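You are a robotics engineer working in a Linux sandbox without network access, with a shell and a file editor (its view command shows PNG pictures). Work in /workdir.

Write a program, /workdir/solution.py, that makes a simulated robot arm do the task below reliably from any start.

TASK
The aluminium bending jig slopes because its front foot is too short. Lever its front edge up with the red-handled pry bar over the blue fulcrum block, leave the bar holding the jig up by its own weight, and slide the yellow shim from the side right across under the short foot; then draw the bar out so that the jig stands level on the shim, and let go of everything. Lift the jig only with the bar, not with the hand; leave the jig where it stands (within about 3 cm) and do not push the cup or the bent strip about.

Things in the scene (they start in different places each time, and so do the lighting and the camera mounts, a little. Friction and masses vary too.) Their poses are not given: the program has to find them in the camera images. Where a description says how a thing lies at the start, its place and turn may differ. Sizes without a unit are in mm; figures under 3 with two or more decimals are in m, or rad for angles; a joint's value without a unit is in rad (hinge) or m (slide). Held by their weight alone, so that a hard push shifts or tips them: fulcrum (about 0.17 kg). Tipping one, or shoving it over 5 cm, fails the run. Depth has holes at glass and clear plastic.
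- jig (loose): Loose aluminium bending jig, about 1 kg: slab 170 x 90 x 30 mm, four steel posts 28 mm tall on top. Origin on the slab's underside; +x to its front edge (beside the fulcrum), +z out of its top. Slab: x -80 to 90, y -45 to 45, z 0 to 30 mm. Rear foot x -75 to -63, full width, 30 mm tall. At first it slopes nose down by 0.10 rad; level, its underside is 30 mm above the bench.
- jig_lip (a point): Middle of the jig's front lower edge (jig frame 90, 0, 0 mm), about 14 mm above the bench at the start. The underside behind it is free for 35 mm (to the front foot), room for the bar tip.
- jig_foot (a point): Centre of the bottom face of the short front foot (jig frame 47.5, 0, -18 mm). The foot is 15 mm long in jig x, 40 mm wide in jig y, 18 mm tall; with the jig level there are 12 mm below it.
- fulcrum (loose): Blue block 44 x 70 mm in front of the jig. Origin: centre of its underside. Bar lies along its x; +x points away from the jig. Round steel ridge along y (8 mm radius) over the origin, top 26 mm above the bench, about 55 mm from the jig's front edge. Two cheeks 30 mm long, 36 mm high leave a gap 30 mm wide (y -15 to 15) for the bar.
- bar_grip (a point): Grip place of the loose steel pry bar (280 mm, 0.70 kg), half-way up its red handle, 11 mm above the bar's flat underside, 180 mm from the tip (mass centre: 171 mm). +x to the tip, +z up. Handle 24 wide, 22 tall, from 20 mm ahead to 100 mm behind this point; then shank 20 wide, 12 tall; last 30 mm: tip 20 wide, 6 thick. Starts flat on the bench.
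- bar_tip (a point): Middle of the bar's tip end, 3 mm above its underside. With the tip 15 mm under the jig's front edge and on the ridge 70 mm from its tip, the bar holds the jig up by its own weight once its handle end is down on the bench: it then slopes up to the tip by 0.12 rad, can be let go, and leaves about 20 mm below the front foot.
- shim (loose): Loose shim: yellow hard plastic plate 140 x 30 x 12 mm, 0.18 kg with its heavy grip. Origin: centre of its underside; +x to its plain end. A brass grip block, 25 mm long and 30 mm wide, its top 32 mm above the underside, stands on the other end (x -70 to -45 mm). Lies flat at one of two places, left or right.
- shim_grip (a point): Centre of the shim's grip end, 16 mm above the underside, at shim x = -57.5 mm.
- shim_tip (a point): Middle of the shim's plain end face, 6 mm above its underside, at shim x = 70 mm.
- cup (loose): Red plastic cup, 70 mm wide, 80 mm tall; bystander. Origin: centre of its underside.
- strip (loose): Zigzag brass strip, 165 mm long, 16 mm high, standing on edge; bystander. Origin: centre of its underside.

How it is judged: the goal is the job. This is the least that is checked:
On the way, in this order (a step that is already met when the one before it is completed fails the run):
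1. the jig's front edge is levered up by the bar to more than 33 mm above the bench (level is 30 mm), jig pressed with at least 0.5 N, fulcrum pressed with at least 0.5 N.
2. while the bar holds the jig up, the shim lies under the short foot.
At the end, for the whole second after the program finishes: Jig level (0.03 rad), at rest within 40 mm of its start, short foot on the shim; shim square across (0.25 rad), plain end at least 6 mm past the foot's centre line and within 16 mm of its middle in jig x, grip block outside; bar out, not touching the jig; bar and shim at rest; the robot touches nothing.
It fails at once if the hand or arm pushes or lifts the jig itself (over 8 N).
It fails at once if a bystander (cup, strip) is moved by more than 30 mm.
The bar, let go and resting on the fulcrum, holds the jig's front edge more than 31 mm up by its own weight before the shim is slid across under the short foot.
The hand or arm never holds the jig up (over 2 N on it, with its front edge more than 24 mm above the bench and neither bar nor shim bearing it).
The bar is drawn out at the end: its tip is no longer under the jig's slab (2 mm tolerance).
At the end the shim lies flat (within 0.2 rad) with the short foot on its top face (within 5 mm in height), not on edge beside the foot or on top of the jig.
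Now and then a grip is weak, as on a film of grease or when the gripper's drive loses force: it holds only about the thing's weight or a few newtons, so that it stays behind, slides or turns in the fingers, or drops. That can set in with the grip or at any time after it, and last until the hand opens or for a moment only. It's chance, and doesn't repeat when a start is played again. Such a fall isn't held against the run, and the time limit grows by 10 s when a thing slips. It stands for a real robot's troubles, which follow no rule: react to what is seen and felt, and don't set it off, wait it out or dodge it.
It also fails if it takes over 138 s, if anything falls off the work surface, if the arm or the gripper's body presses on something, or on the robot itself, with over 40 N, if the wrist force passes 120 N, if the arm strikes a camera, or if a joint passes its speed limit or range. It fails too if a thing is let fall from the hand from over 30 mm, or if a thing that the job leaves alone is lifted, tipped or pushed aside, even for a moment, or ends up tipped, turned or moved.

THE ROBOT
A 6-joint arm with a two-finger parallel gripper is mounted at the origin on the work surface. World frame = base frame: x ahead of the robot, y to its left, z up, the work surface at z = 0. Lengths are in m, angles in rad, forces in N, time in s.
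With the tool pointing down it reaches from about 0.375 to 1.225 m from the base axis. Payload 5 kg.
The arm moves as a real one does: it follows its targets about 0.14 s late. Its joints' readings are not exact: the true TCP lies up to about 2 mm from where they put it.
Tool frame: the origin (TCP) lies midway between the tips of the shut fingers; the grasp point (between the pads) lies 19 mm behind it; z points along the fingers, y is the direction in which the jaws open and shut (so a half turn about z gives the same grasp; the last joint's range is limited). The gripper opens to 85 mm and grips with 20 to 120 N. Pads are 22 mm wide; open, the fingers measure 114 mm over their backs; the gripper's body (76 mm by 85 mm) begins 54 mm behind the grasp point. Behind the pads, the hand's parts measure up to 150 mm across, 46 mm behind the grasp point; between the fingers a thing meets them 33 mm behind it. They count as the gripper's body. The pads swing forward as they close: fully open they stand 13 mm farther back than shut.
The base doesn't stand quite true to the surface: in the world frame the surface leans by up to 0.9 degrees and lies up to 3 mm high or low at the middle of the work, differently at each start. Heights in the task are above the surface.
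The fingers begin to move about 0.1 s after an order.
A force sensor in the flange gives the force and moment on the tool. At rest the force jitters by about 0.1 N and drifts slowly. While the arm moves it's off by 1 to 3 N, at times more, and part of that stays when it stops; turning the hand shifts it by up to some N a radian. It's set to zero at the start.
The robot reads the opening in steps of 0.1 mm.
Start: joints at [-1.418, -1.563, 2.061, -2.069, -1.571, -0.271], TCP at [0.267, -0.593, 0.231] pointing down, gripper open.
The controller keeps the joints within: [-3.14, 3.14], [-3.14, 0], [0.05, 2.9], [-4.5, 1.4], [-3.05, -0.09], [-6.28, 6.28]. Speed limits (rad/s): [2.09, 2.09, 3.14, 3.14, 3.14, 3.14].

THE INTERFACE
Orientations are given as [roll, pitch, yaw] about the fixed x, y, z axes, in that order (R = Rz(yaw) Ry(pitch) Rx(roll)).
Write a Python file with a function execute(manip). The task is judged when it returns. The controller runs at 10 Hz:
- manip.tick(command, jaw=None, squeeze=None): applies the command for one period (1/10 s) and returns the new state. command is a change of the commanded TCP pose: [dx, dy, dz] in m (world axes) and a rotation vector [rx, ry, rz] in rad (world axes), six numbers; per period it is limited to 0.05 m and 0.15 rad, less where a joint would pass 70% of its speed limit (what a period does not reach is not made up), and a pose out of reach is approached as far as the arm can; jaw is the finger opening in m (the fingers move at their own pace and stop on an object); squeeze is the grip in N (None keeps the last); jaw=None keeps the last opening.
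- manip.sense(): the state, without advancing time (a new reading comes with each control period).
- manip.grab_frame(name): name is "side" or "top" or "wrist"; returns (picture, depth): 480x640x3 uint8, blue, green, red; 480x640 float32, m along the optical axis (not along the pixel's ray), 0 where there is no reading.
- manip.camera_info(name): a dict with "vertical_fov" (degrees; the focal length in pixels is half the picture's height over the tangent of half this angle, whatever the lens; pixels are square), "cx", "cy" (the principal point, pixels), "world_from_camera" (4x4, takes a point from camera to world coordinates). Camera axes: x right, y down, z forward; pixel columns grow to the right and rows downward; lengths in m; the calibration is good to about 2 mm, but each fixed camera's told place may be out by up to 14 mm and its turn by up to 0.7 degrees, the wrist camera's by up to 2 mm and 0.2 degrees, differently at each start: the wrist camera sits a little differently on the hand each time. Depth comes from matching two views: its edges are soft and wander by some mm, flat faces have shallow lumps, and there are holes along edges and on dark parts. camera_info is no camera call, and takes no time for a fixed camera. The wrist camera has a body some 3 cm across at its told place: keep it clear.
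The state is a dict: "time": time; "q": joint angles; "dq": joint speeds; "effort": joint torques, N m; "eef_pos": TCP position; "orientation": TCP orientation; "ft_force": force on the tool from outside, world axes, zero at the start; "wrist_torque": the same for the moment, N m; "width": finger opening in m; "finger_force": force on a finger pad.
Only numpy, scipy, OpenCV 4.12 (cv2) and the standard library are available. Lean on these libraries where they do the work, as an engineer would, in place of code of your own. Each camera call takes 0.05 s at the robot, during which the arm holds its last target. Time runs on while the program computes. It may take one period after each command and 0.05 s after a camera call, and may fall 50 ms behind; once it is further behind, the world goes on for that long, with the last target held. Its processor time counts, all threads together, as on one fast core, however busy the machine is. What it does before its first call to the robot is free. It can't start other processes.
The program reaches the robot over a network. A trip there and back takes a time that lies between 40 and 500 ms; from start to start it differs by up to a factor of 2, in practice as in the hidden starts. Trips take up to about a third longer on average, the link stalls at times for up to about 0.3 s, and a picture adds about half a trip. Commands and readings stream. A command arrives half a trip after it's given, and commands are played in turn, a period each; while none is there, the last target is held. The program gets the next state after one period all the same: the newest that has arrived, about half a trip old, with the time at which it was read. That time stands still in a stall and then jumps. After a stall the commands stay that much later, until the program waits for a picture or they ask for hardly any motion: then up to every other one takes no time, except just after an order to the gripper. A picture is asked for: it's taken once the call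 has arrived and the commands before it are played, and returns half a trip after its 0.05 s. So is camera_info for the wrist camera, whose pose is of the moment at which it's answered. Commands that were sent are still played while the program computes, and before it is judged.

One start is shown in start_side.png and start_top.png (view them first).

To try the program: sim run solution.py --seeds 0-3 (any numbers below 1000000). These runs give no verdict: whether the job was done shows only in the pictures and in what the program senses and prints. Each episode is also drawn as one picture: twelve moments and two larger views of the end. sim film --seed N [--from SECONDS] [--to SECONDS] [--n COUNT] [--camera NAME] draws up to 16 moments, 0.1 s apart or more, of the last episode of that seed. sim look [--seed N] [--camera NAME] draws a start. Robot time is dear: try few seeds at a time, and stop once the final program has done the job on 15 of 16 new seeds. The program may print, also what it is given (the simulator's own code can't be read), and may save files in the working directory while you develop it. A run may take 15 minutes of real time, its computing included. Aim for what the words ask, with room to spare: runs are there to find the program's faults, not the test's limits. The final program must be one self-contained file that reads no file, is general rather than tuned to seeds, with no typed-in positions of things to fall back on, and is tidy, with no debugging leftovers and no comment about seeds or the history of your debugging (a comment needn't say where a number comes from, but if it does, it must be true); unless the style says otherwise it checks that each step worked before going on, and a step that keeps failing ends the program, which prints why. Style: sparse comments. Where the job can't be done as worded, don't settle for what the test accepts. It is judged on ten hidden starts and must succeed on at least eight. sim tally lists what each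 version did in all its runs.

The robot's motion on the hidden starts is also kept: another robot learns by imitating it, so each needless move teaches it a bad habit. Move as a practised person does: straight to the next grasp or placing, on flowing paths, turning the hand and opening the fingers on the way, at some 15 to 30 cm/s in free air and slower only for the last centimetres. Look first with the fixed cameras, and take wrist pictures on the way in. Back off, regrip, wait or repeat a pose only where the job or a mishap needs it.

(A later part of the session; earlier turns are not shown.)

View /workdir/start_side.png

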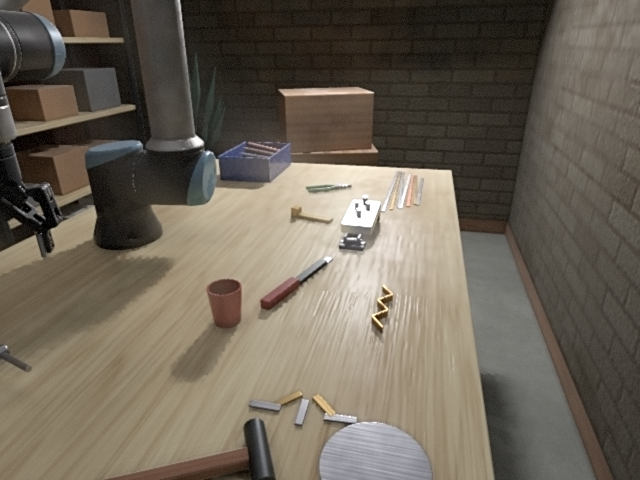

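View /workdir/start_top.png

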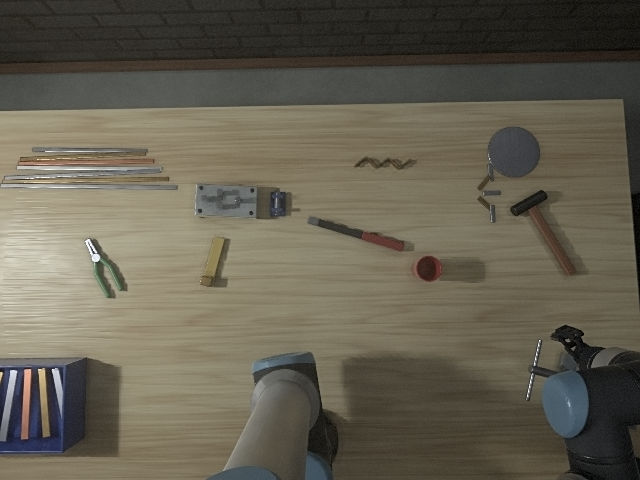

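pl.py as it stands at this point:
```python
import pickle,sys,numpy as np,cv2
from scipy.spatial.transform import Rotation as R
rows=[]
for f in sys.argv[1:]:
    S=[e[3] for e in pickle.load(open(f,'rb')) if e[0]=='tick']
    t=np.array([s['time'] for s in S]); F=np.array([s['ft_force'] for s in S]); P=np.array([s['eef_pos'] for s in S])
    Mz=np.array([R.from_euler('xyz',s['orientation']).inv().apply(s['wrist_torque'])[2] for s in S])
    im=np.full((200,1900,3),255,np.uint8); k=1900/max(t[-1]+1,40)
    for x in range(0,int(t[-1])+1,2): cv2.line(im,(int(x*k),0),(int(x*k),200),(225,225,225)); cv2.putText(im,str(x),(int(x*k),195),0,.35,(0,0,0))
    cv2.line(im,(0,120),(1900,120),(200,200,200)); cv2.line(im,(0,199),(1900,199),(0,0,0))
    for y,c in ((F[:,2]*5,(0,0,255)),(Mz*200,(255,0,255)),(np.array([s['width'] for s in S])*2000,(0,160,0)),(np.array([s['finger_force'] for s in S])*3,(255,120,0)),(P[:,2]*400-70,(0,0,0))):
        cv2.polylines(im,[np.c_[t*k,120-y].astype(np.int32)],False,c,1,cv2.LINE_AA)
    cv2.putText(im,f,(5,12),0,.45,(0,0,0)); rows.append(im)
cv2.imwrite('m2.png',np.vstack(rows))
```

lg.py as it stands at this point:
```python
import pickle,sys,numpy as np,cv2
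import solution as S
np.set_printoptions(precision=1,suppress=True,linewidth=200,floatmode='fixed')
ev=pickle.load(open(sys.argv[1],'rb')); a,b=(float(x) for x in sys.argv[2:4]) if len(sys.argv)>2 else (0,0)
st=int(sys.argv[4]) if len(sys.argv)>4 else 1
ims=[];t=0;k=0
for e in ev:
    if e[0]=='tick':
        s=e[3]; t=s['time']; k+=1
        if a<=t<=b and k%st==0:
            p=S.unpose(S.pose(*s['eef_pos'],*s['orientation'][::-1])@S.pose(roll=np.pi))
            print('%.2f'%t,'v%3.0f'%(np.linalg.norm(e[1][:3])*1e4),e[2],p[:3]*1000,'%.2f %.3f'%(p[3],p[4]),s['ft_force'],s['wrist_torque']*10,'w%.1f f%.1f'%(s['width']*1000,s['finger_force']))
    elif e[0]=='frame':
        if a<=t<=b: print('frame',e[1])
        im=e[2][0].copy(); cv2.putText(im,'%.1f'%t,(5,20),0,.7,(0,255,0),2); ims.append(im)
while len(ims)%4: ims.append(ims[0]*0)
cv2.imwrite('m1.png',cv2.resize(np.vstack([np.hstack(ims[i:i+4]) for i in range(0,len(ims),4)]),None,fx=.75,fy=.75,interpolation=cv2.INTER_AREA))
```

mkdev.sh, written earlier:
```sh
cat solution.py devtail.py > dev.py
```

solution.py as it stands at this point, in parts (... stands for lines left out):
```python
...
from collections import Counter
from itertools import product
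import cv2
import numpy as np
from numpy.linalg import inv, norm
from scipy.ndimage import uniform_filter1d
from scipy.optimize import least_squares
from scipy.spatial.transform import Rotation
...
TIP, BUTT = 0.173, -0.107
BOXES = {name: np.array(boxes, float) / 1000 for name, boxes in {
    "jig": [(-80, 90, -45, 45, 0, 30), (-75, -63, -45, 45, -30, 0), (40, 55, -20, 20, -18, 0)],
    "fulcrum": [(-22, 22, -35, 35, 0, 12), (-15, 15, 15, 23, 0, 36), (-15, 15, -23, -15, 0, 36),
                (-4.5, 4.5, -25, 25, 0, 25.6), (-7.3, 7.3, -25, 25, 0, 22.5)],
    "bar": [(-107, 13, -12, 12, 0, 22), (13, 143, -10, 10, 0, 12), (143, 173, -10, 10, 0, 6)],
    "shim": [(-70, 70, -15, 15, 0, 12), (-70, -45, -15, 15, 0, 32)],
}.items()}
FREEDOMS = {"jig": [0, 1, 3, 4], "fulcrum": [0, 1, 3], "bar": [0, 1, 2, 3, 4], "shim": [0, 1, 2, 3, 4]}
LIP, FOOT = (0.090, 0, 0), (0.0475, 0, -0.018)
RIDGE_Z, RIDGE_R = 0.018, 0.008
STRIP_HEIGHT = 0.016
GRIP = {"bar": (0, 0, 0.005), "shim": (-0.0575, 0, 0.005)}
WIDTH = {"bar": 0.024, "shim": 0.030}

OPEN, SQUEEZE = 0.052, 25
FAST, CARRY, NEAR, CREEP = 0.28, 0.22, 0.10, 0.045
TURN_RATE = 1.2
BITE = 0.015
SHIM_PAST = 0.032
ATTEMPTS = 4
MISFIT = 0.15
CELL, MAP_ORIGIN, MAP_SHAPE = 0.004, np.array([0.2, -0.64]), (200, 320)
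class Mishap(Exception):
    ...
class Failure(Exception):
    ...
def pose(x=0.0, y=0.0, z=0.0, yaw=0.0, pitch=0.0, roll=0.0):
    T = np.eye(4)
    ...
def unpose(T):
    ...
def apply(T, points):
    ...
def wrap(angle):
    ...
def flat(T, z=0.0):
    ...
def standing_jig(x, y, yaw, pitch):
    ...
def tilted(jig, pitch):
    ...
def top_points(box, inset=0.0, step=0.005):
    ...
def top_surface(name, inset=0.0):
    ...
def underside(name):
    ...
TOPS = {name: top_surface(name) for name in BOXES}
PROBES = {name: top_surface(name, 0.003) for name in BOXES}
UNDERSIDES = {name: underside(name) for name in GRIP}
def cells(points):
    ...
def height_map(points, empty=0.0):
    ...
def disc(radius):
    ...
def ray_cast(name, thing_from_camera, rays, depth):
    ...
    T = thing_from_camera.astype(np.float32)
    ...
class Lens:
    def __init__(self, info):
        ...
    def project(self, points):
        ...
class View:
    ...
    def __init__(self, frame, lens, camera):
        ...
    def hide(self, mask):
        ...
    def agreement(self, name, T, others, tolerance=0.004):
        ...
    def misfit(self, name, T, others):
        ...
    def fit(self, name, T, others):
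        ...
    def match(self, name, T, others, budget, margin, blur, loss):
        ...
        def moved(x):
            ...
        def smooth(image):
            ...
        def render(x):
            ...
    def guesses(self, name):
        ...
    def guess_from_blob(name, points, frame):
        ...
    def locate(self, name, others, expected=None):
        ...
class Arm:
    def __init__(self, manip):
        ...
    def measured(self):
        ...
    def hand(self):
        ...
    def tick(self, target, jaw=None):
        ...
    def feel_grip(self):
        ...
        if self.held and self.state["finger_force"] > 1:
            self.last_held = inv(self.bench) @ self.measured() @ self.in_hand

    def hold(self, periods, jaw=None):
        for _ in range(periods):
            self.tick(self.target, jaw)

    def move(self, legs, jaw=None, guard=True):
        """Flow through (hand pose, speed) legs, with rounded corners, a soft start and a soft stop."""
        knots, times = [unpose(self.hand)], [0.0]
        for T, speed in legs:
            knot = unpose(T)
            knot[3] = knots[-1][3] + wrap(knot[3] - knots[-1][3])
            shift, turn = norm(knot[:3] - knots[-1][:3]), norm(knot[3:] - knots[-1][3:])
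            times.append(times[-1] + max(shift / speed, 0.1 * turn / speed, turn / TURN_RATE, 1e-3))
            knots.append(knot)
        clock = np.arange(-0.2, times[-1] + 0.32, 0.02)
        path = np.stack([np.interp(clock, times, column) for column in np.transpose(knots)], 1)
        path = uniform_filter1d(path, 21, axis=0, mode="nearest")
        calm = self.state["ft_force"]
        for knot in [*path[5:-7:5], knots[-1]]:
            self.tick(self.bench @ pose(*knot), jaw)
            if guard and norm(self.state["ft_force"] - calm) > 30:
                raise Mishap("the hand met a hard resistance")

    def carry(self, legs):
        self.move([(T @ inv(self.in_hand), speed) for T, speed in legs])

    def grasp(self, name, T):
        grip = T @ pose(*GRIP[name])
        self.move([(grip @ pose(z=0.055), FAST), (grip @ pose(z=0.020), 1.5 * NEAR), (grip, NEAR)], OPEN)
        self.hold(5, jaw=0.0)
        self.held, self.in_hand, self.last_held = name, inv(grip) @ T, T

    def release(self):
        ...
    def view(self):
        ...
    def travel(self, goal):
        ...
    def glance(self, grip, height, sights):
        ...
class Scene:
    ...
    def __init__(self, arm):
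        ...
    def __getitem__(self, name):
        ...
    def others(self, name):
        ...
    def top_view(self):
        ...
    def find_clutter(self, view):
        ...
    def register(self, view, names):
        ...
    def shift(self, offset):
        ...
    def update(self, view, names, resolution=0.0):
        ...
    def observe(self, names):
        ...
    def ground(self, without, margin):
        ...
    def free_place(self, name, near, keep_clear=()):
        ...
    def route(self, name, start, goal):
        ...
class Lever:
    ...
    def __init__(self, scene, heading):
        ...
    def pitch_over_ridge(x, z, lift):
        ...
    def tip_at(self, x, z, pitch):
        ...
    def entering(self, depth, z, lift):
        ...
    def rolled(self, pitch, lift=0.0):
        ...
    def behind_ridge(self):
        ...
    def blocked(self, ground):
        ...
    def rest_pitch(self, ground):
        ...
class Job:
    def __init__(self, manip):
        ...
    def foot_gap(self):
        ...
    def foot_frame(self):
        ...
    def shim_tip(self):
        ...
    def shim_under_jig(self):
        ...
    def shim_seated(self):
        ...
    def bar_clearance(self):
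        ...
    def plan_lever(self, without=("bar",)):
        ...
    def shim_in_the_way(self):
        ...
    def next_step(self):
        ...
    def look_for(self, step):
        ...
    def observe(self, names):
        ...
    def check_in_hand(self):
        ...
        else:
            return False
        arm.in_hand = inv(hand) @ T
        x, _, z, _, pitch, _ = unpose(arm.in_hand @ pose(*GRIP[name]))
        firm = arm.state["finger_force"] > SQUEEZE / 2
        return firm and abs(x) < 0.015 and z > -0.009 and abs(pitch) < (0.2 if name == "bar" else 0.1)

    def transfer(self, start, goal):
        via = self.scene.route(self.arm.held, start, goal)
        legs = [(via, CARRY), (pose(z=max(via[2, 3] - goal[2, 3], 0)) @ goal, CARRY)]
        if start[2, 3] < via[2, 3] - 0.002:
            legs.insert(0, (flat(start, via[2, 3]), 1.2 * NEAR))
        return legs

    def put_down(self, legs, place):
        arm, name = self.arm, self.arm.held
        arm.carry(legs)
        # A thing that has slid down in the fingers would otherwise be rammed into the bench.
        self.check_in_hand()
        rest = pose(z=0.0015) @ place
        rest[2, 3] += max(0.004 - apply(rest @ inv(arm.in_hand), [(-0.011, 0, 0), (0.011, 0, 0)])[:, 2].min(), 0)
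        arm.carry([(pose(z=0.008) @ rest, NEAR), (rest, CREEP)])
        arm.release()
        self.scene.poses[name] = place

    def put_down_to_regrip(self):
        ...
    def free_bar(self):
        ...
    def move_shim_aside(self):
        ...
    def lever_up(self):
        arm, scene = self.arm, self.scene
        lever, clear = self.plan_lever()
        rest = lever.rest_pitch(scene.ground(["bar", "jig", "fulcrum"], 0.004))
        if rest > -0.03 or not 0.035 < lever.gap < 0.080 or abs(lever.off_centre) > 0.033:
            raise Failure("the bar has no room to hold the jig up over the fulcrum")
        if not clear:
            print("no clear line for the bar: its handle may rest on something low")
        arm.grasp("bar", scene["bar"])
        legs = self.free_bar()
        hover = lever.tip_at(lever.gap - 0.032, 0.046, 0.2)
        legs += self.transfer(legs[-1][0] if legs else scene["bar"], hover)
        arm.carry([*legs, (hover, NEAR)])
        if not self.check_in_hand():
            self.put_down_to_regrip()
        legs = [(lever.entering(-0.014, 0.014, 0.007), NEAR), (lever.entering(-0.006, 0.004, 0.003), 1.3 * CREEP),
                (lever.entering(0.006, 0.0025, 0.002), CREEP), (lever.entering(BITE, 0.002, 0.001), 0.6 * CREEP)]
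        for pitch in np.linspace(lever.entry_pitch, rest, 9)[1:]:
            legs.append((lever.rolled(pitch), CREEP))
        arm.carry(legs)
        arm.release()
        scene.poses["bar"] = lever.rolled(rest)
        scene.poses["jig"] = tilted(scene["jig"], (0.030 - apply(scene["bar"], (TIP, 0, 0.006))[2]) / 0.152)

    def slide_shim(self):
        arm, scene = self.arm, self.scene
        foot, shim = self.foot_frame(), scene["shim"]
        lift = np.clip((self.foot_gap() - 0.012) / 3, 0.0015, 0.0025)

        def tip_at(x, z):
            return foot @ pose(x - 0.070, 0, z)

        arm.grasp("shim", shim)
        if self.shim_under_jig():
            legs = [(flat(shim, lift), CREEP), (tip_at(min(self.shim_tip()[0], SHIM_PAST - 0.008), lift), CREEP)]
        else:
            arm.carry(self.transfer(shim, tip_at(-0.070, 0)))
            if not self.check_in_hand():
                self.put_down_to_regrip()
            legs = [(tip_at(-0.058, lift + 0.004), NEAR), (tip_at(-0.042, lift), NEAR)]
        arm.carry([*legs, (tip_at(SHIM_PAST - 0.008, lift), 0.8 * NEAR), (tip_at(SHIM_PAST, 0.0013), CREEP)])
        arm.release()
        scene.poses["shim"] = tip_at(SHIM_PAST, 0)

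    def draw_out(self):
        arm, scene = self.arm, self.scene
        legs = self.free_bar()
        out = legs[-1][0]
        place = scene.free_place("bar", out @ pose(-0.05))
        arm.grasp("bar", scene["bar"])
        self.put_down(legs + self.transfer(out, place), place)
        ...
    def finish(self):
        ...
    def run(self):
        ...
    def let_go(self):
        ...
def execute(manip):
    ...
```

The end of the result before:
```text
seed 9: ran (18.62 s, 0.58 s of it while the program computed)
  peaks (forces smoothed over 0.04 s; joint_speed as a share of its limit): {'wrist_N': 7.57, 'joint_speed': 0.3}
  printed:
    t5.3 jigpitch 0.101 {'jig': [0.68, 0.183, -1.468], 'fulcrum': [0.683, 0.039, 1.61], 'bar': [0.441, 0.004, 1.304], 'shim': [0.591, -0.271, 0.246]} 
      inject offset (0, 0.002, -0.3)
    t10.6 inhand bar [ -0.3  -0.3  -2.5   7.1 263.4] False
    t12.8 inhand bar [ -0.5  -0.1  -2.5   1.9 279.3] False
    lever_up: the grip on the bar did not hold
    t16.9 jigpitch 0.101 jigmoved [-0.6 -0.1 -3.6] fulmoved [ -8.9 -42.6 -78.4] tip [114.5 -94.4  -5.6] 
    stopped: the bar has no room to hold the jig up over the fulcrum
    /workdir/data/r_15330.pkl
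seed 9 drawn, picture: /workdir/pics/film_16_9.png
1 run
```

```bash
cd /workdir; export OMP_NUM_THREADS=1 OPENBLAS_NUM_THREADS=1
python3 - <<'E'
exec(open('ed.py').read())
rep('GRIP = {"bar": (0, 0, 0.005)','GRIP = {"bar": (0.003, 0, 0.005)')
rep("abs(lever.off_centre) > 0.033","abs(lever.off_centre) > 0.036")
save()
E
mk(){ cat solution.py devtail.py inj.py > dev.py; echo "PLAN=$1" >> dev.py; }
mk "{1:(0,0.002,0.3),2:39,3:(-0.008,0.005,-0.06),4:(0,0,-0.25),5:(0,0.006,0),6:13,7:20}"; sim run dev.py --seeds 9
```

```text
seed 9: ran (48.79 s, 0.88 s of it while the program computed)
  peaks (forces smoothed over 0.04 s; joint_speed as a share of its limit): {'wrist_N': 84.54, 'joint_speed': 0.49}
  printed:
    t5.3 jigpitch 0.101 {'jig': [0.681, 0.183, -1.469], 'fulcrum': [0.683, 0.039, 1.615], 'bar': [0.441, 0.005, 1.304], 'shim': [0.591, -0.27, 0.246]} 
      inject offset (0, 0.002, 0.3)
    lever_up: the bar slipped out of the fingers
    t11.4 jigpitch 0.101 jigmoved [ 0.1  0.1 -2. ] fulmoved [-0.2  0.  -1.8] tip [  -7.7 -195.   -18.2] 
    t16.8 inhand bar [-0.9 -0.1 -0.8 -2.9 -0.3] True
      inject drop, grasp 2 t17.6
    lever_up: the bar slipped out of the fingers
    t21.9 jigpitch -0.070 jigmoved [-11.3  -0.9   2.4] fulmoved [ 0.6  0.1 -1.9] tip [82.4 -5.7  0.4] 
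    not ready for lever_up: next comes slide_shim
    t24.8 jigpitch -0.075 jigmoved [-11.5  -0.9   2.4] shimtip [ 445.9  -64.9    0.1 1696.    -0.8] 
      inject offset (-0.008, 0.005, -0.06)
    t31.2 inhand shim [ 7.7 -0.4 -5.9  3.3 60.2] True
    t36.9 jigpitch -0.071 jigmoved [-11.2  -0.9   0.5] fulmoved [ 0.5  0.3 12.4] tip [82.3 -5.3  0.2] shimtip [  45.3   31.7    0.2 1586.5   -3.2] 
      inject offset (0, 0, -0.25)
    t42.4 inhand bar [ 1.8 -0.2  0.1 -1.  18.8] True
    t46.3 jigpitch -0.003 jigmoved [-9.1 -0.9  0.5] fulmoved [ 0.5  0.3 12.4] tip [201.2 -29.1 -24.5] shimtip [  43.3   31.7    0.2 1586.5   -3.2] 
    done: the jig stands level on the shim
    /workdir/data/r_16113.pkl
seed 9 drawn, picture: /workdir/pics/film_17_9.png
1 run
```

```bash
cd /workdir; python3 pl.py data/r_16113.pkl; python3 lg.py data/r_16113.pkl 6.6 9;  python3 lg.py data/r_16113.pkl 17.4 19.5
```

View /workdir/m2.png

```text
6.69 v 56 0.052 [449.6  18.8 112.6] 1.30 -0.032 [-3.2  2.3 -1.5] [-0.5 -0.5 -0.6] w52.1 f0.0
6.81 v 29 0.052 [448.5  20.3  91.2] 1.30 0.097 [-3.5  2.7 -0.0] [ 2.5 -1.3 -0.6] w52.1 f0.0
6.91 v  6 0.052 [447.6  20.6  73.7] 1.31 0.186 [-2.7  2.8 -0.9] [ 4.5 -1.9 -0.7] w52.1 f0.0
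7.02 v  0 0.0 [446.5  19.6  56.0] 1.31 0.254 [-4.2  3.2 -1.2] [ 5.8 -2.3 -0.8] w52.1 f0.0
7.12 v  0 0.0 [445.4  17.3  41.4] 1.31 0.288 [-3.4  2.2 -2.6] [ 6.4 -2.6 -0.7] w52.1 f0.0
7.22 v  0 0.0 [444.3  14.3  29.1] 1.31 0.301 [-3.2  1.9 -2.1] [ 6.1 -2.6 -0.7] w52.1 f0.0
7.32 v  0 0.0 [443.4  11.6  19.8] 1.31 0.304 [-3.5  1.8 -1.6] [ 5.7 -2.5 -0.6] w52.1 f0.0
7.41 v  0 0.0 [442.7   9.9  13.8] 1.31 0.305 [-3.9  2.2 -1.2] [ 5.7 -2.3 -0.7] w52.1 f0.0
7.51 v 17 None [442.4   8.7  10.1] 1.31 0.305 [-3.9  1.8 -1.4] [ 5.7 -2.4 -0.7] w52.1 f0.0
7.61 v 46 None [442.2   8.2   8.5] 1.31 0.305 [-3.5  2.3 -0.7] [ 5.7 -2.3 -0.6] w52.1 f0.0
7.66 v 74 None [442.2   8.1   8.2] 1.31 0.305 [-3.7  2.0 -0.8] [ 5.7 -2.4 -0.6] w47.3 f0.0
7.76 v103 None [442.2   8.0   8.0] 1.31 0.305 [-3.2  2.4 -0.8] [ 5.7 -2.4 -0.6] w32.5 f0.0
7.86 v108 None [442.5   8.0   8.1] 1.31 0.305 [-3.9  3.0  3.4] [ 3.9  0.5 -1.4] w23.3 f27.3
8.00 v112 None [442.5   8.0   8.1] 1.31 0.305 [-3.8  3.0  3.7] [ 3.9  0.6 -1.3] w23.3 f27.3
8.10 v144 None [442.4   8.0   8.1] 1.31 0.304 [-2.5  1.7 -6.0] [ 8.8 -5.8  0.2] w23.3 f26.3
8.18 v189 None [442.0   8.1   8.8] 1.31 0.298 [-3.4  2.2 -6.4] [ 8.8 -4.7 -0.4] w23.3 f25.8
8.28 v220 None [441.9   8.2  11.7] 1.31 0.279 [-2.9  1.6 -6.9] [ 8.0 -4.2 -0.4] w23.2 f24.7
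8.43 v220 None [442.0   8.1  19.7] 1.31 0.230 [-3.5  2.1 -7.5] [ 6.6 -4.2 -0.5] w22.6 f24.7
8.53 v220 None [442.3   8.1  27.1] 1.31 0.183 [-4.8  2.1 -1.0] [ 4.1 -1.5 -0.8] w13.2 f0.0
8.62 v  0 None [444.0   7.2  35.7] 1.31 0.129 [-4.7  3.0 -0.6] [ 2.5 -0.5 -0.9] w0.4 f0.0
8.72 v  0 0.052 [449.1   4.3  44.2] 1.31 0.077 [-4.6  2.7  0.1] [ 1.4  0.1 -0.8] w0.0 f0.0
8.80 v  0 0.052 [455.7   0.5  49.1] 1.32 0.047 [-5.2  3.1  0.2] [ 0.8  0.3 -0.9] w0.0 f0.0
8.88 v  0 0.052 [464.6  -4.8  52.4] 1.33 0.026 [-3.0  2.7 -1.1] [ 0.5  0.1 -0.8] w0.0 f0.0
8.97 v 21 0.052 [479.9 -14.1  54.8] 1.34 0.012 [-3.3  2.5 -1.8] [ 0.2 -0.0 -0.7] w0.0 f0.0
17.45 v 76 None [ 681.2 -104.2   82.3] 1.56 0.202 [-4.9  1.5 -7.8] [ 8.1 -0.9 -0.9] w23.3 f25.8
17.55 v 60 None [ 681.2 -103.9   82.4] 1.56 0.206 [-4.8  1.0 -7.5] [ 7.8 -1.0 -0.8] w23.3 f25.8
17.65 v 49 None [ 681.2 -102.2   83.1] 1.56 0.220 [-4.5  0.5 -7.5] [ 8.0 -0.9 -0.8] w23.3 f25.8
17.75 v 47 0.034 [681.3 -98.4  84.4] 1.56 0.249 [-3.6  0.7 -7.4] [ 9.2 -1.0 -0.6] w23.3 f25.8
17.84 v 44 0.034 [681.3 -94.8  85.5] 1.56 0.275 [-4.6  0.2 -8.6] [10.0 -1.1 -0.8] w23.3 f25.8
17.88 v 40 0.034 [681.3 -93.3  86.1] 1.56 0.288 [-4.1  0.1 -8.7] [ 9.5 -1.2 -0.8] w23.3 f25.8
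17.98 v 36 0.034 [681.4 -87.2  88.1] 1.56 0.336 [-3.6  1.7 -7.4] [12.1 -1.1 -0.8] w23.3 f25.9
18.18 v 31 0.034 [681.6 -71.7  91.0] 1.56 0.440 [-4.3  2.7 -7.4] [17.8 -1.2 -0.7] w23.3 f25.9
18.28 v 28 0.0 [681.7 -65.4  90.5] 1.56 0.471 [-3.7  2.8 -7.2] [19.1 -1.2 -0.8] w23.3 f25.9
18.36 v 29 None [681.7 -61.9  89.1] 1.56 0.481 [-4.5  2.5 -8.0] [19.4 -1.4 -0.8] w23.3 f25.9
18.46 v 33 None [682.1 -58.6  86.4] 1.56 0.480 [-4.1  1.7 -1.2] [ 9.8 -1.3 -0.7] w31.6 f0.0
18.61 v 38 None [682.2 -55.5  80.9] 1.56 0.456 [-4.0  2.2 -1.4] [ 9.2 -1.0 -0.7] w34.0 f0.0
18.71 v 44 None [682.2 -54.0  77.2] 1.56 0.436 [-3.5  1.5 -1.3] [ 8.7 -1.1 -0.7] w34.0 f0.0
18.77 v 44 None [682.2 -53.3  75.3] 1.56 0.424 [-4.3  1.5 -0.8] [ 8.2 -1.0 -0.7] w34.0 f0.0
18.81 v 44 None [682.2 -52.7  73.9] 1.56 0.416 [-4.0  1.8  0.0] [ 8.0 -0.9 -0.7] w34.0 f0.0
18.91 v 44 None [682.2 -51.5  71.0] 1.56 0.398 [-4.2  2.0 -0.6] [ 7.9 -1.0 -0.7] w32.6 f0.0
19.04 v 43 None [682.2 -50.3  67.3] 1.56 0.373 [-3.8  1.0 -0.6] [ 7.7 -1.0 -0.6] w13.2 f0.0
19.14 v  0 None [682.2 -50.0  64.2] 1.56 0.350 [-4.4  1.0 -0.3] [ 7.3 -0.9 -0.7] w0.3 f0.0
19.27 v  0 0.052 [682.1 -50.7  59.5] 1.56 0.308 [-3.8  1.9 -0.6] [ 6.5 -0.9 -0.7] w0.0 f0.0
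19.38 v  0 0.052 [682.0 -51.7  55.5] 1.56 0.269 [-3.8  2.0 -1.1] [ 5.6 -1.0 -0.8] w0.0 f0.0
19.46 v  0 0.052 [682.0 -52.8  52.1] 1.56 0.234 [-4.1  2.6  0.1] [ 4.6 -0.7 -0.8] w0.0 f0.0
```

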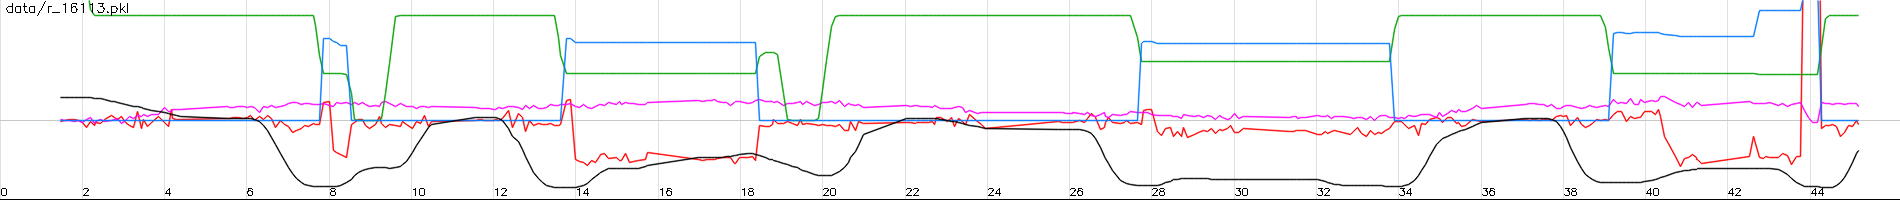

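```bash
cd /workdir; python3 lg.py data/r_16113.pkl 41.2 44.4; python3 - <<'E'
import pickle,glob,numpy as np
for f in sorted(glob.glob('data/r_*.pkl')):
    ev=pickle.load(open(f,'rb')); ref=None; o=[]
    for i,e in enumerate(ev):
        if e[0]=='frame' and e[1]=='wrist' and ev[i+1][1]['finger_force']>5: ref=ev[i+1][1]; o.append([0,0])
        if e[0]=='tick' and ref:
            if e[2]: ref=None; continue
            o[-1]=[max(o[-1][0],round(abs(e[3]['finger_force']-ref['finger_force']),1)),max(o[-1][1],round(abs(e[3]['width']-ref['width'])*1e3,2))]
    print(f,np.array(o).tolist())
E
```

```text
41.23 v  0 None [ 678.7 -112.2   52.4] 1.56 0.048 [-3.9  2.1 -7.5] [ 3.0 -1.2 -0.8] w23.3 f27.9
41.24 v  0 None [ 678.6 -113.4   52.5] 1.56 0.046 [-4.3  2.2 -7.9] [ 2.9 -1.2 -0.8] w23.3 f27.9
41.27 v  0 None [ 678.2 -117.3   52.7] 1.56 0.040 [-4.7  2.8 -7.9] [ 2.6 -1.3 -0.9] w23.3 f27.9
41.37 v  0 None [ 676.0 -134.2   53.3] 1.56 0.019 [-4.2  1.2 -8.6] [ 0.2 -1.0 -0.7] w23.3 f27.9
frame wrist
42.52 v 14 None [ 667.0 -181.0   54.0] 1.56 0.003 [-4.3  1.9 -7.3] [-0.0 -0.6 -0.9] w23.3 f27.9
42.62 v 38 None [ 667.0 -181.0   54.0] 1.56 0.003 [-4.6  2.2 -3.2] [ 0.1 -0.2 -0.8] w23.3 f27.7
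42.77 v 62 None [ 667.0 -181.0   54.0] 1.56 0.003 [-4.0  1.9 -7.5] [ 0.0 -0.7 -0.8] w22.9 f36.6
42.87 v 86 None [ 667.0 -181.0   54.0] 1.56 0.003 [-3.9  2.0 -7.6] [ 0.1 -0.7 -0.8] w22.9 f36.6
42.87 v 93 None [ 667.0 -181.0   54.0] 1.56 0.003 [-3.9  2.0 -7.6] [ 0.1 -0.7 -0.8] w22.9 f36.6
42.91 v 80 None [ 667.0 -181.0   54.0] 1.56 0.003 [-4.2  1.9 -7.4] [-0.0 -0.7 -0.8] w22.9 f36.6
43.01 v 59 None [ 667.0 -181.0   54.0] 1.56 0.003 [-4.1  2.0 -7.5] [ 0.0 -0.6 -0.9] w22.9 f36.6
43.23 v 35 None [ 667.0 -181.2   50.6] 1.56 0.001 [-4.1  1.5 -7.4] [ 0.1 -0.8 -0.7] w22.9 f36.6
43.33 v 16 None [ 667.0 -181.5   45.9] 1.56 -0.001 [-3.9  2.5 -6.7] [-0.0 -0.7 -0.8] w22.9 f36.6
43.44 v  5 None [ 666.8 -181.8   37.6] 1.56 -0.005 [-4.3  1.4 -7.2] [-0.1 -0.6 -0.7] w22.9 f36.6
43.54 v  0 None [ 666.7 -182.2   29.4] 1.56 -0.008 [-4.8  1.6 -9.0] [-0.4 -0.8 -0.8] w22.9 f36.6
43.67 v  0 0.052 [ 666.4 -182.6   19.3] 1.56 -0.012 [-3.9  1.1 -7.4] [-0.6 -0.6 -0.8] w22.9 f36.6
43.77 v  0 0.052 [ 666.2 -182.8   13.0] 1.56 -0.014 [-4.3  1.2 -7.4] [-0.8 -0.6 -0.9] w22.9 f36.6
43.87 v  0 0.052 [ 667.1 -183.3   10.0] 1.56 -0.014 [-17.9  11.3  47.3] [28.2 41.0 -0.3] w22.9 f42.9
43.97 v 21 0.052 [ 668.6 -184.0    9.7] 1.56 -0.013 [-22.9  15.3  71.3] [41.1 58.6  0.2] w22.9 f45.9
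44.07 v 57 0.052 [ 669.2 -184.3    9.6] 1.56 -0.012 [-24.3  16.4  78.5] [44.7 64.3  0.5] w22.9 f46.8
44.17 v 96 0.052 [ 669.4 -184.4    9.6] 1.56 -0.012 [-24.7  16.3  79.6] [45.0 65.1  0.6] w22.9 f46.9
44.27 v157 0.052 [ 667.1 -183.4    6.6] 1.56 -0.014 [-4.4  1.8 -1.8] [ 0.0 -0.1 -0.9] w36.2 f0.0
44.37 v210 0.052 [ 666.7 -183.2    5.9] 1.56 -0.015 [-3.9  1.8 -1.2] [-0.4 -0.7 -0.8] w50.8 f0.0
data/r_10109.pkl [[0.7, 0.0], [0.0, 0.0]]
data/r_11106.pkl [[0.6, 0.0], [0.0, 0.0]]
data/r_12408.pkl [[0.7, 0.0], [0.0, 0.0]]
data/r_13390.pkl [[0.6, 0.0], [0.0, 0.0]]
data/r_14654.pkl [[0.0, 0.0], [0.5, 0.0], [0.0, 0.0], [0.0, 0.0]]
data/r_15330.pkl [[0.3, 0.0], [0.0, 0.0]]
data/r_16113.pkl [[0.0, 0.0], [0.0, 0.0], [8.8, 0.41]]
data/r_5365.pkl [[0.6, 0.0], [0.0, 0.0]]
data/r_6339.pkl [[0.4, 0.0], [0.0, 0.0]]
data/r_7338.pkl [[0.7, 0.0], [0.0, 0.0]]
data/r_8108.pkl [[0.6, 0.0], [0.0, 0.0]]
data/r_9107.pkl [[0.5, 0.0], [0.0, 0.0]]
```

```bash
cd /workdir; export OMP_NUM_THREADS=1 OPENBLAS_NUM_THREADS=1
python3 - <<'E'
exec(open('ed.py').read())
between("    def move(self","    def grasp(self",'''    def move(self, legs, jaw=None, guard=True, watch=False):
        """Flow through (hand pose, speed) legs, with rounded corners, a soft start and a soft stop.

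        Returns the number of legs done: with watch, it stops early on feeling the grip change.
        """
        knots, times = [unpose(self.hand)], [0.0]
        for T, speed in legs:
            knot = unpose(T)
            knot[3] = knots[-1][3] + wrap(knot[3] - knots[-1][3])
            shift, turn = norm(knot[:3] - knots[-1][:3]), norm(knot[3:] - knots[-1][3:])
            times.append(times[-1] + max(shift / speed, 0.1 * turn / speed, turn / TURN_RATE, 1e-3))
            knots.append(knot)
        clock = np.arange(-0.2, times[-1] + 0.32, 0.02)
        path = np.stack([np.interp(clock, times, column) for column in np.transpose(knots)], 1)
        path = uniform_filter1d(path, 21, axis=0, mode="nearest")
        before = self.state
        for now, knot in [*zip(clock[5:-7:5], path[5:-7:5]), (times[-1], knots[-1])]:
            self.tick(self.bench @ pose(*knot), jaw)
            change = {key: norm(self.state[key] - before[key]) for key in ("ft_force", "finger_force", "width")}
            if guard and change["ft_force"] > 30:
                raise Mishap("the hand met a hard resistance")
            if watch and (change["finger_force"] > 3 or change["width"] > 0.00025):
                return int(np.searchsorted(times[1:-1], now))
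        return len(legs)

    def carry(self, legs, watch=False):
        """As move, for (pose of the held thing, speed) legs; returns the legs that are left."""
        return legs[self.move([(T @ inv(self.in_hand), speed) for T, speed in legs], watch=watch):]

''')
rep('''    def transfer(self''','''    def carry_exactly(self, legs):
        """Follow the legs, measuring again whenever the thing is felt to shift in the fingers."""
        for _ in range(ATTEMPTS):
            legs = self.arm.carry(legs, watch=True)
            if not legs:
                return
            print(f"the {self.arm.held} shifted in the fingers")
            self.check_in_hand()
        self.arm.carry(legs)

    def transfer(self''')
rep("arm.carry([(pose(z=0.008) @ rest, NEAR), (rest, CREEP)])","self.carry_exactly([(pose(z=0.010) @ rest, NEAR), (rest, 0.8 * CREEP)])")
rep('''        arm.carry(legs)
        arm.release()
        scene.poses["bar"]''','''        self.carry_exactly(legs)
        arm.release()
        scene.poses["bar"]''')
between('''        arm.grasp("shim", shim)''','''        scene.poses["shim"] = tip_at''','''        arm.grasp("shim", shim)
        if self.shim_under_jig():
            arm.carry([(flat(shim, lift), CREEP)])
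            legs = [(tip_at(min(self.shim_tip()[0], SHIM_PAST - 0.008), lift), CREEP)]
            self.check_in_hand()
        else:
            arm.carry(self.transfer(shim, tip_at(-0.070, 0)))
            legs = [(tip_at(-0.058, lift + 0.004), NEAR), (tip_at(-0.042, lift), NEAR)]
            if not self.check_in_hand():
                self.put_down_to_regrip()
        legs += [(tip_at(SHIM_PAST - 0.008, lift), 0.8 * NEAR), (tip_at(SHIM_PAST, 0.0013), CREEP)]
        self.carry_exactly(legs)
        arm.release()
''')
save()
E
sh mkdev.sh; sim run dev.py --seeds 11-18 | grep -v drawn | cut -c1-190
```

```text
seed 11: ran (37.98 s, 0.48 s of it while the program computed)
  peaks (forces smoothed over 0.04 s; joint_speed as a share of its limit): {'wrist_N': 7.52, 'joint_speed': 0.58}
  printed:
    t5.0 jigpitch 0.101 {'jig': [0.592, 0.245, -1.812], 'fulcrum': [0.559, 0.1, 1.382], 'bar': [0.567, -0.121, 1.164], 'shim': [0.424, 0.286, 0.162]} 
    t9.7 inhand bar [-0.9  0.1  0.1 -2.2  0.8] True
    t15.9 jigpitch -0.078 jigmoved [-5.4  0.  -0. ] shimtip [ -20.3 -109.     0.  1974.3   -0.3] 
    t20.5 inhand shim [ 0.3 -0.2 -0.5  6.1 -0.5] True
    t26.6 jigpitch -0.079 jigmoved [-5.3 -1.2 12. ] fulmoved [-0.6  0.2 -9.4] tip [77.8 -2.3  0.2] shimtip [  48.8   34.5    0.5 1562.7   -5.2] 
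    t31.7 inhand bar [ 0.1  0.1 -0.1 -2.1  0.2] True
    t35.6 jigpitch -0.001 jigmoved [-2.9 -1.2 12. ] fulmoved [-0.6  0.2 -9.4] tip [200.9   5.3 -23.9] shimtip [  46.4   34.5    0.5 1562.7   -5.2] 
    done: the jig stands level on the shim
    /workdir/data/r_17168.pkl
seed 12: ran (43.37 s, 0.84 s of it while the program computed)
  peaks (forces smoothed over 0.04 s; joint_speed as a share of its limit): {'wrist_N': 9.74, 'joint_speed': 0.51}
  printed:
    t4.4 jigpitch 0.102 {'jig': [0.69, 0.172, -1.76], 'fulcrum': [0.672, 0.026, 1.43], 'bar': [0.535, -0.11, 1.221], 'shim': [0.563, -0.27, 0.377]} 
    lever_up: the bar slipped out of the fingers
    t10.2 jigpitch 0.102 jigmoved [ 0.1  0.2 -2.2] fulmoved [-0.1  0.  -3. ] tip [135.1 -73.6  -3.5] 
    t14.6 inhand bar [ 0.1 -0.1 -1.6  8.2 -0.4] True
    t20.7 jigpitch -0.073 jigmoved [-5.2  0.2 -2.2] shimtip [ 425.5   19.6    0.1 2146.1   -2.3] 
    t26.7 inhand shim [ 0.   0.3 -0.5 -3.4  1.9] True
    t32.5 jigpitch -0.074 jigmoved [-5.8 -0.3  3.8] fulmoved [ 0.   0.1 -4.4] tip [78.2  5.5  0.4] shimtip [  47.8   30.7    0.9 1577.9   -9.1] 
    t37.4 inhand bar [ 0.3  0.6 -1.3 -4.2 -1.2] True
    t40.9 jigpitch 0.005 jigmoved [-3.4 -0.3  3.8] fulmoved [ 0.   0.1 -4.4] tip [201.   10.6 -22.3] shimtip [  45.4   30.7    0.9 1577.9   -9.1] 
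    done: the jig stands level on the shim
    /workdir/data/r_19169.pkl
seed 13: ran (76.4 s, 2.12 s of it while the program computed)
  peaks (forces smoothed over 0.04 s; joint_speed as a share of its limit): {'wrist_N': 7.53, 'joint_speed': 0.52}
  printed:
    t5.0 jigpitch 0.101 {'jig': [0.651, 0.27, -1.75], 'fulcrum': [0.629, 0.122, 1.462], 'bar': [0.497, 0.022, 1.845], 'shim': [0.448, -0.448, 0.031]} 
    t9.5 inhand bar [-1.  -0.4 -0.8  0.1 -1.2] True
    t16.4 jigpitch -0.079 jigmoved [-5.4 -0.  -0. ] shimtip [ 733.8   -0.7    0.  1796.9   -1. ] 
    t23.7 inhand shim [ 0.1 -0.3 -0.5  0.5 -0.7] True
    t29.4 jigpitch -0.078 jigmoved [-5.7  0.2 -0.9] fulmoved [-0.2 -0.4 -1.8] tip [78.1 -2.   0.3] shimtip [  46.    32.3    0.7 1591.1   -7.2] 
    t34.1 inhand bar [-0.2 -0.4 -0.7 -0.7 -0.7] True
    t37.8 jigpitch -0.001 jigmoved [-3.4  0.2 -0.9] fulmoved [-0.2 -0.4 -1.8] tip [200.6   7.9 -24. ] shimtip [ 465.4  194.   -12.9 -206.4    9.3] 
    not ready for finish: next comes lever_up
    t40.5 jigpitch -0.001 jigmoved [-3.4  0.2 -0.9] fulmoved [-0.2 -0.4 -3.1] tip [201.4   7.8 -24. ] 
    t45.7 inhand bar [-0.  -0.3 -0.9 -1.   0.4] True
    t53.1 jigpitch -0.084 jigmoved [-5.9  0.2 -0.9] shimtip [  48.4   34.1    2.8 1562.5  -34.1] 
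    t57.0 jigpitch -0.083 jigmoved [-3.8 -0.1  5.8] shimtip [  49.2   31.8    0.5 1555.7   -5.2] 
    not ready for slide_shim: next comes draw_out
    t60.1 jigpitch -0.082 jigmoved [-3.8 -0.1  5.8] fulmoved [-0.2 -0.4 -3.1] tip [73.4 -0.8  0.1] shimtip [  49.2   31.8    0.5 1555.7   -5.2] 
    draw_out: the bar slipped out of the fingers
    t65.7 jigpitch -0.082 jigmoved [-3.8 -0.1  5.8] fulmoved [-0.2 -0.4 -3.1] tip [73.4 -1.4  0.6] shimtip [  39.6   33.2    0.  1622.    -7. ] 
    draw_out: the bar slipped out of the fingers
    t71.2 jigpitch -0.083 jigmoved [-3.8 -0.1  5.8] fulmoved [-0.2 -0.4 -3.1] tip [73.1 -1.2  2.2] shimtip [  39.6   33.2    0.  1622.    -7. ] 
    draw_out: the bar slipped out of the fingers
    stopped: draw_out keeps failing
    /workdir/data/r_20166.pkl
seed 14: ran (42.26 s, 0.68 s of it while the program computed)
  peaks (forces smoothed over 0.04 s; joint_speed as a share of its limit): {'wrist_N': 7.53, 'joint_speed': 0.47}
  printed:
    t5.5 jigpitch 0.101 {'jig': [0.696, 0.045, -1.47], 'fulcrum': [0.707, -0.096, 1.686], 'bar': [0.58, 0.002, 1.732], 'shim': [0.555, 0.255, 0.076]} 
    t11.8 inhand bar [-0.5  0.1 -0.6  0.2 -1.7] True
    t19.1 jigpitch -0.075 jigmoved [-5.3  0.   0. ] shimtip [-211.8  -48.6    0.1 1502.8   -1.6] 
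    t24.8 inhand shim [ 0.2 -0.3 -0.3  3.2  0.7] True
    t30.6 jigpitch -0.073 jigmoved [-6.5 -0.4  1.7] fulmoved [ -1.1   0.1 -35.4] tip [77.9 -2.2  0.3] shimtip [  48.5   31.9    0.6 1575.1   -6. ] 
    t35.5 inhand bar [ -0.3   0.1  -2.2   1.1 -24.5] True
    t39.5 jigpitch 0.001 jigmoved [-4.2 -0.4  1.7] fulmoved [ -1.1   0.1 -35.4] tip [199.8 -22.1 -23.6] shimtip [  46.3   31.9    0.6 1575.1   -6. ] 
    done: the jig stands level on the shim
    /workdir/data/r_18170.pkl
seed 15: ran (48.97 s, 0.9 s of it while the program computed)
  peaks (forces smoothed over 0.04 s; joint_speed as a share of its limit): {'wrist_N': 66.63, 'joint_speed': 0.53}
  printed:
    t5.3 jigpitch 0.100 {'jig': [0.647, 0.263, -1.779], 'fulcrum': [0.623, 0.122, 1.381], 'bar': [0.552, -0.133, 1.619], 'shim': [0.389, 0.385, 0.14]} 
    t10.7 inhand bar [ 1.   2.  -1.4  3.8 -1.5] True
    t17.5 jigpitch -0.075 jigmoved [-5.3  0.   0. ] shimtip [ -87.7 -211.6    0.1 1929.    -1.2] 
    t22.6 inhand shim [ -2.1   0.4  -4.1  22.5 138.8] False
    t24.4 inhand shim [ -3.1   1.7  -5.2   7.6 181.6] False
    slide_shim: the grip on the shim did not hold
    t27.7 jigpitch -0.072 jigmoved [-5.2  0.  -0. ] shimtip [  46.2  -74.4    0.1 1580.4   -1.1] 
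    t32.0 inhand shim [ 1.3  0.2 -0.7 10.2  0.7] True
    t37.7 jigpitch -0.069 jigmoved [-7.  -1.6  1.9] fulmoved [0.3 0.3 6.1] tip [80.   4.7  0.2] shimtip [  54.2   29.9    0.6 1548.1   -6.9] 
    t42.7 inhand bar [ 1.1  2.1 -1.2 -8.5 -0.8] True
    t46.5 jigpitch -0.002 jigmoved [-4.9 -1.6  1.9] fulmoved [0.3 0.3 6.1] tip [202.7   7.7 -24.2] shimtip [  52.2   29.9    0.6 1548.1   -6.9] 
    done: the jig stands level on the shim
    /workdir/data/r_23330.pkl
seed 16: ran (38.28 s, 0.82 s of it while the program computed)
  peaks (forces smoothed over 0.04 s; joint_speed as a share of its limit): {'wrist_N': 9.5, 'joint_speed': 0.49}
  printed:
    t4.9 jigpitch 0.101 {'jig': [0.694, 0.155, -1.618], 'fulcrum': [0.685, 0.011, 1.475], 'bar': [0.522, -0.13, 1.772], 'shim': [0.525, -0.378, 0.015]} 
    t9.5 inhand bar [ 0.6  0.2 -0.5 10.2 -0.5] True
    t16.1 jigpitch -0.075 jigmoved [-5.3  0.   0. ] shimtip [ 540.4  -73.7    0.1 1626.7   -0.7] 
    t22.2 inhand shim [ 0.3  0.5 -0.4 -1.3  0.1] True
    t27.8 jigpitch -0.072 jigmoved [-6.4 -1.   0.6] fulmoved [0.7 0.3 3.3] tip [78.4  3.4  0.4] shimtip [  50.7   33.4    1.1 1572.9  -10.6] 
    t32.6 inhand bar [ 0.1  0.7 -0.5  0.4  0.2] True
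    t36.1 jigpitch -0.000 jigmoved [-4.2 -1.   0.6] fulmoved [0.7 0.3 3.3] tip [201.1  -3.8 -23.9] shimtip [  48.6   33.4    1.1 1572.9  -10.6] 
    done: the jig stands level on the shim
    /workdir/data/r_21565.pkl
seed 17: ran (37.08 s, 0.59 s of it while the program computed)
  peaks (forces smoothed over 0.04 s; joint_speed as a share of its limit): {'wrist_N': 8.24, 'joint_speed': 0.53}
  printed:
    t4.7 jigpitch 0.102 {'jig': [0.701, 0.113, -1.64], 'fulcrum': [0.689, -0.034, 1.479], 'bar': [0.568, -0.125, 1.853], 'shim': [0.498, 0.279, -0.305]} 
    t9.2 inhand bar [ 0.  -0.1 -1.5  9.3 -1.3] True
    t16.0 jigpitch -0.071 jigmoved [-5.2 -0.   0. ] shimtip [-128.7 -145.    -0.  1345.4   -0.3] 
    t20.9 inhand shim [ 0.5  0.4 -0.7  1.8 -0.5] True
    t26.4 jigpitch -0.074 jigmoved [-6.2  0.1 -2.5] fulmoved [ 0.5 -0.6  7.9] tip [79.1  0.2  0.4] shimtip [  49.4   30.2    0.8 1570.5   -7.3] 
    t31.2 inhand bar [  0.3   0.4  -4.6  -1.2 -39.5] True
    t34.8 jigpitch 0.002 jigmoved [-4.   0.1 -2.5] fulmoved [ 0.5 -0.6  7.9] tip [201.5  -2.4 -23.3] shimtip [  47.2   30.2    0.8 1570.5   -7.3] 
    done: the jig stands level on the shim
    /workdir/data/r_22966.pkl
seed 18: ran (40.81 s, 0.55 s of it while the program computed)
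  peaks (forces smoothed over 0.04 s; joint_speed as a share of its limit): {'wrist_N': 7.73, 'joint_speed': 0.56}
  printed:
    t5.8 jigpitch 0.101 {'jig': [0.63, 0.229, -1.75], 'fulcrum': [0.605, 0.089, 1.395], 'bar': [0.481, -0.113, 1.84], 'shim': [0.533, 0.42, -0.426]} 
    t10.6 inhand bar [ 0.6 -0.  -0.5  1.2 -0.5] True
    t17.9 jigpitch -0.064 jigmoved [-4.9 -0.  -0. ] shimtip [-150.3  -64.    -0.  1318.4    0.8] 
    t23.5 inhand shim [ 0.1  0.2 -0.4 -2.4  0.6] True
    t29.4 jigpitch -0.070 jigmoved [-5.9 -1.   9.7] fulmoved [0.2 0.6 3.2] tip [77.8 -1.7  0.3] shimtip [  48.4   32.6   -0.1 1583.9    1.1] 
    t34.3 inhand bar [ 0.2  0.2 -0.4 -3.2 -0.3] True
    t38.1 jigpitch 0.003 jigmoved [-3.7 -1.   9.7] fulmoved [0.2 0.6 3.2] tip [200.5  -1.5 -22.9] shimtip [  46.2   32.6   -0.1 1583.9    1.1] 
    done: the jig stands level on the shim
    /workdir/data/r_24191.pkl
8 run
```

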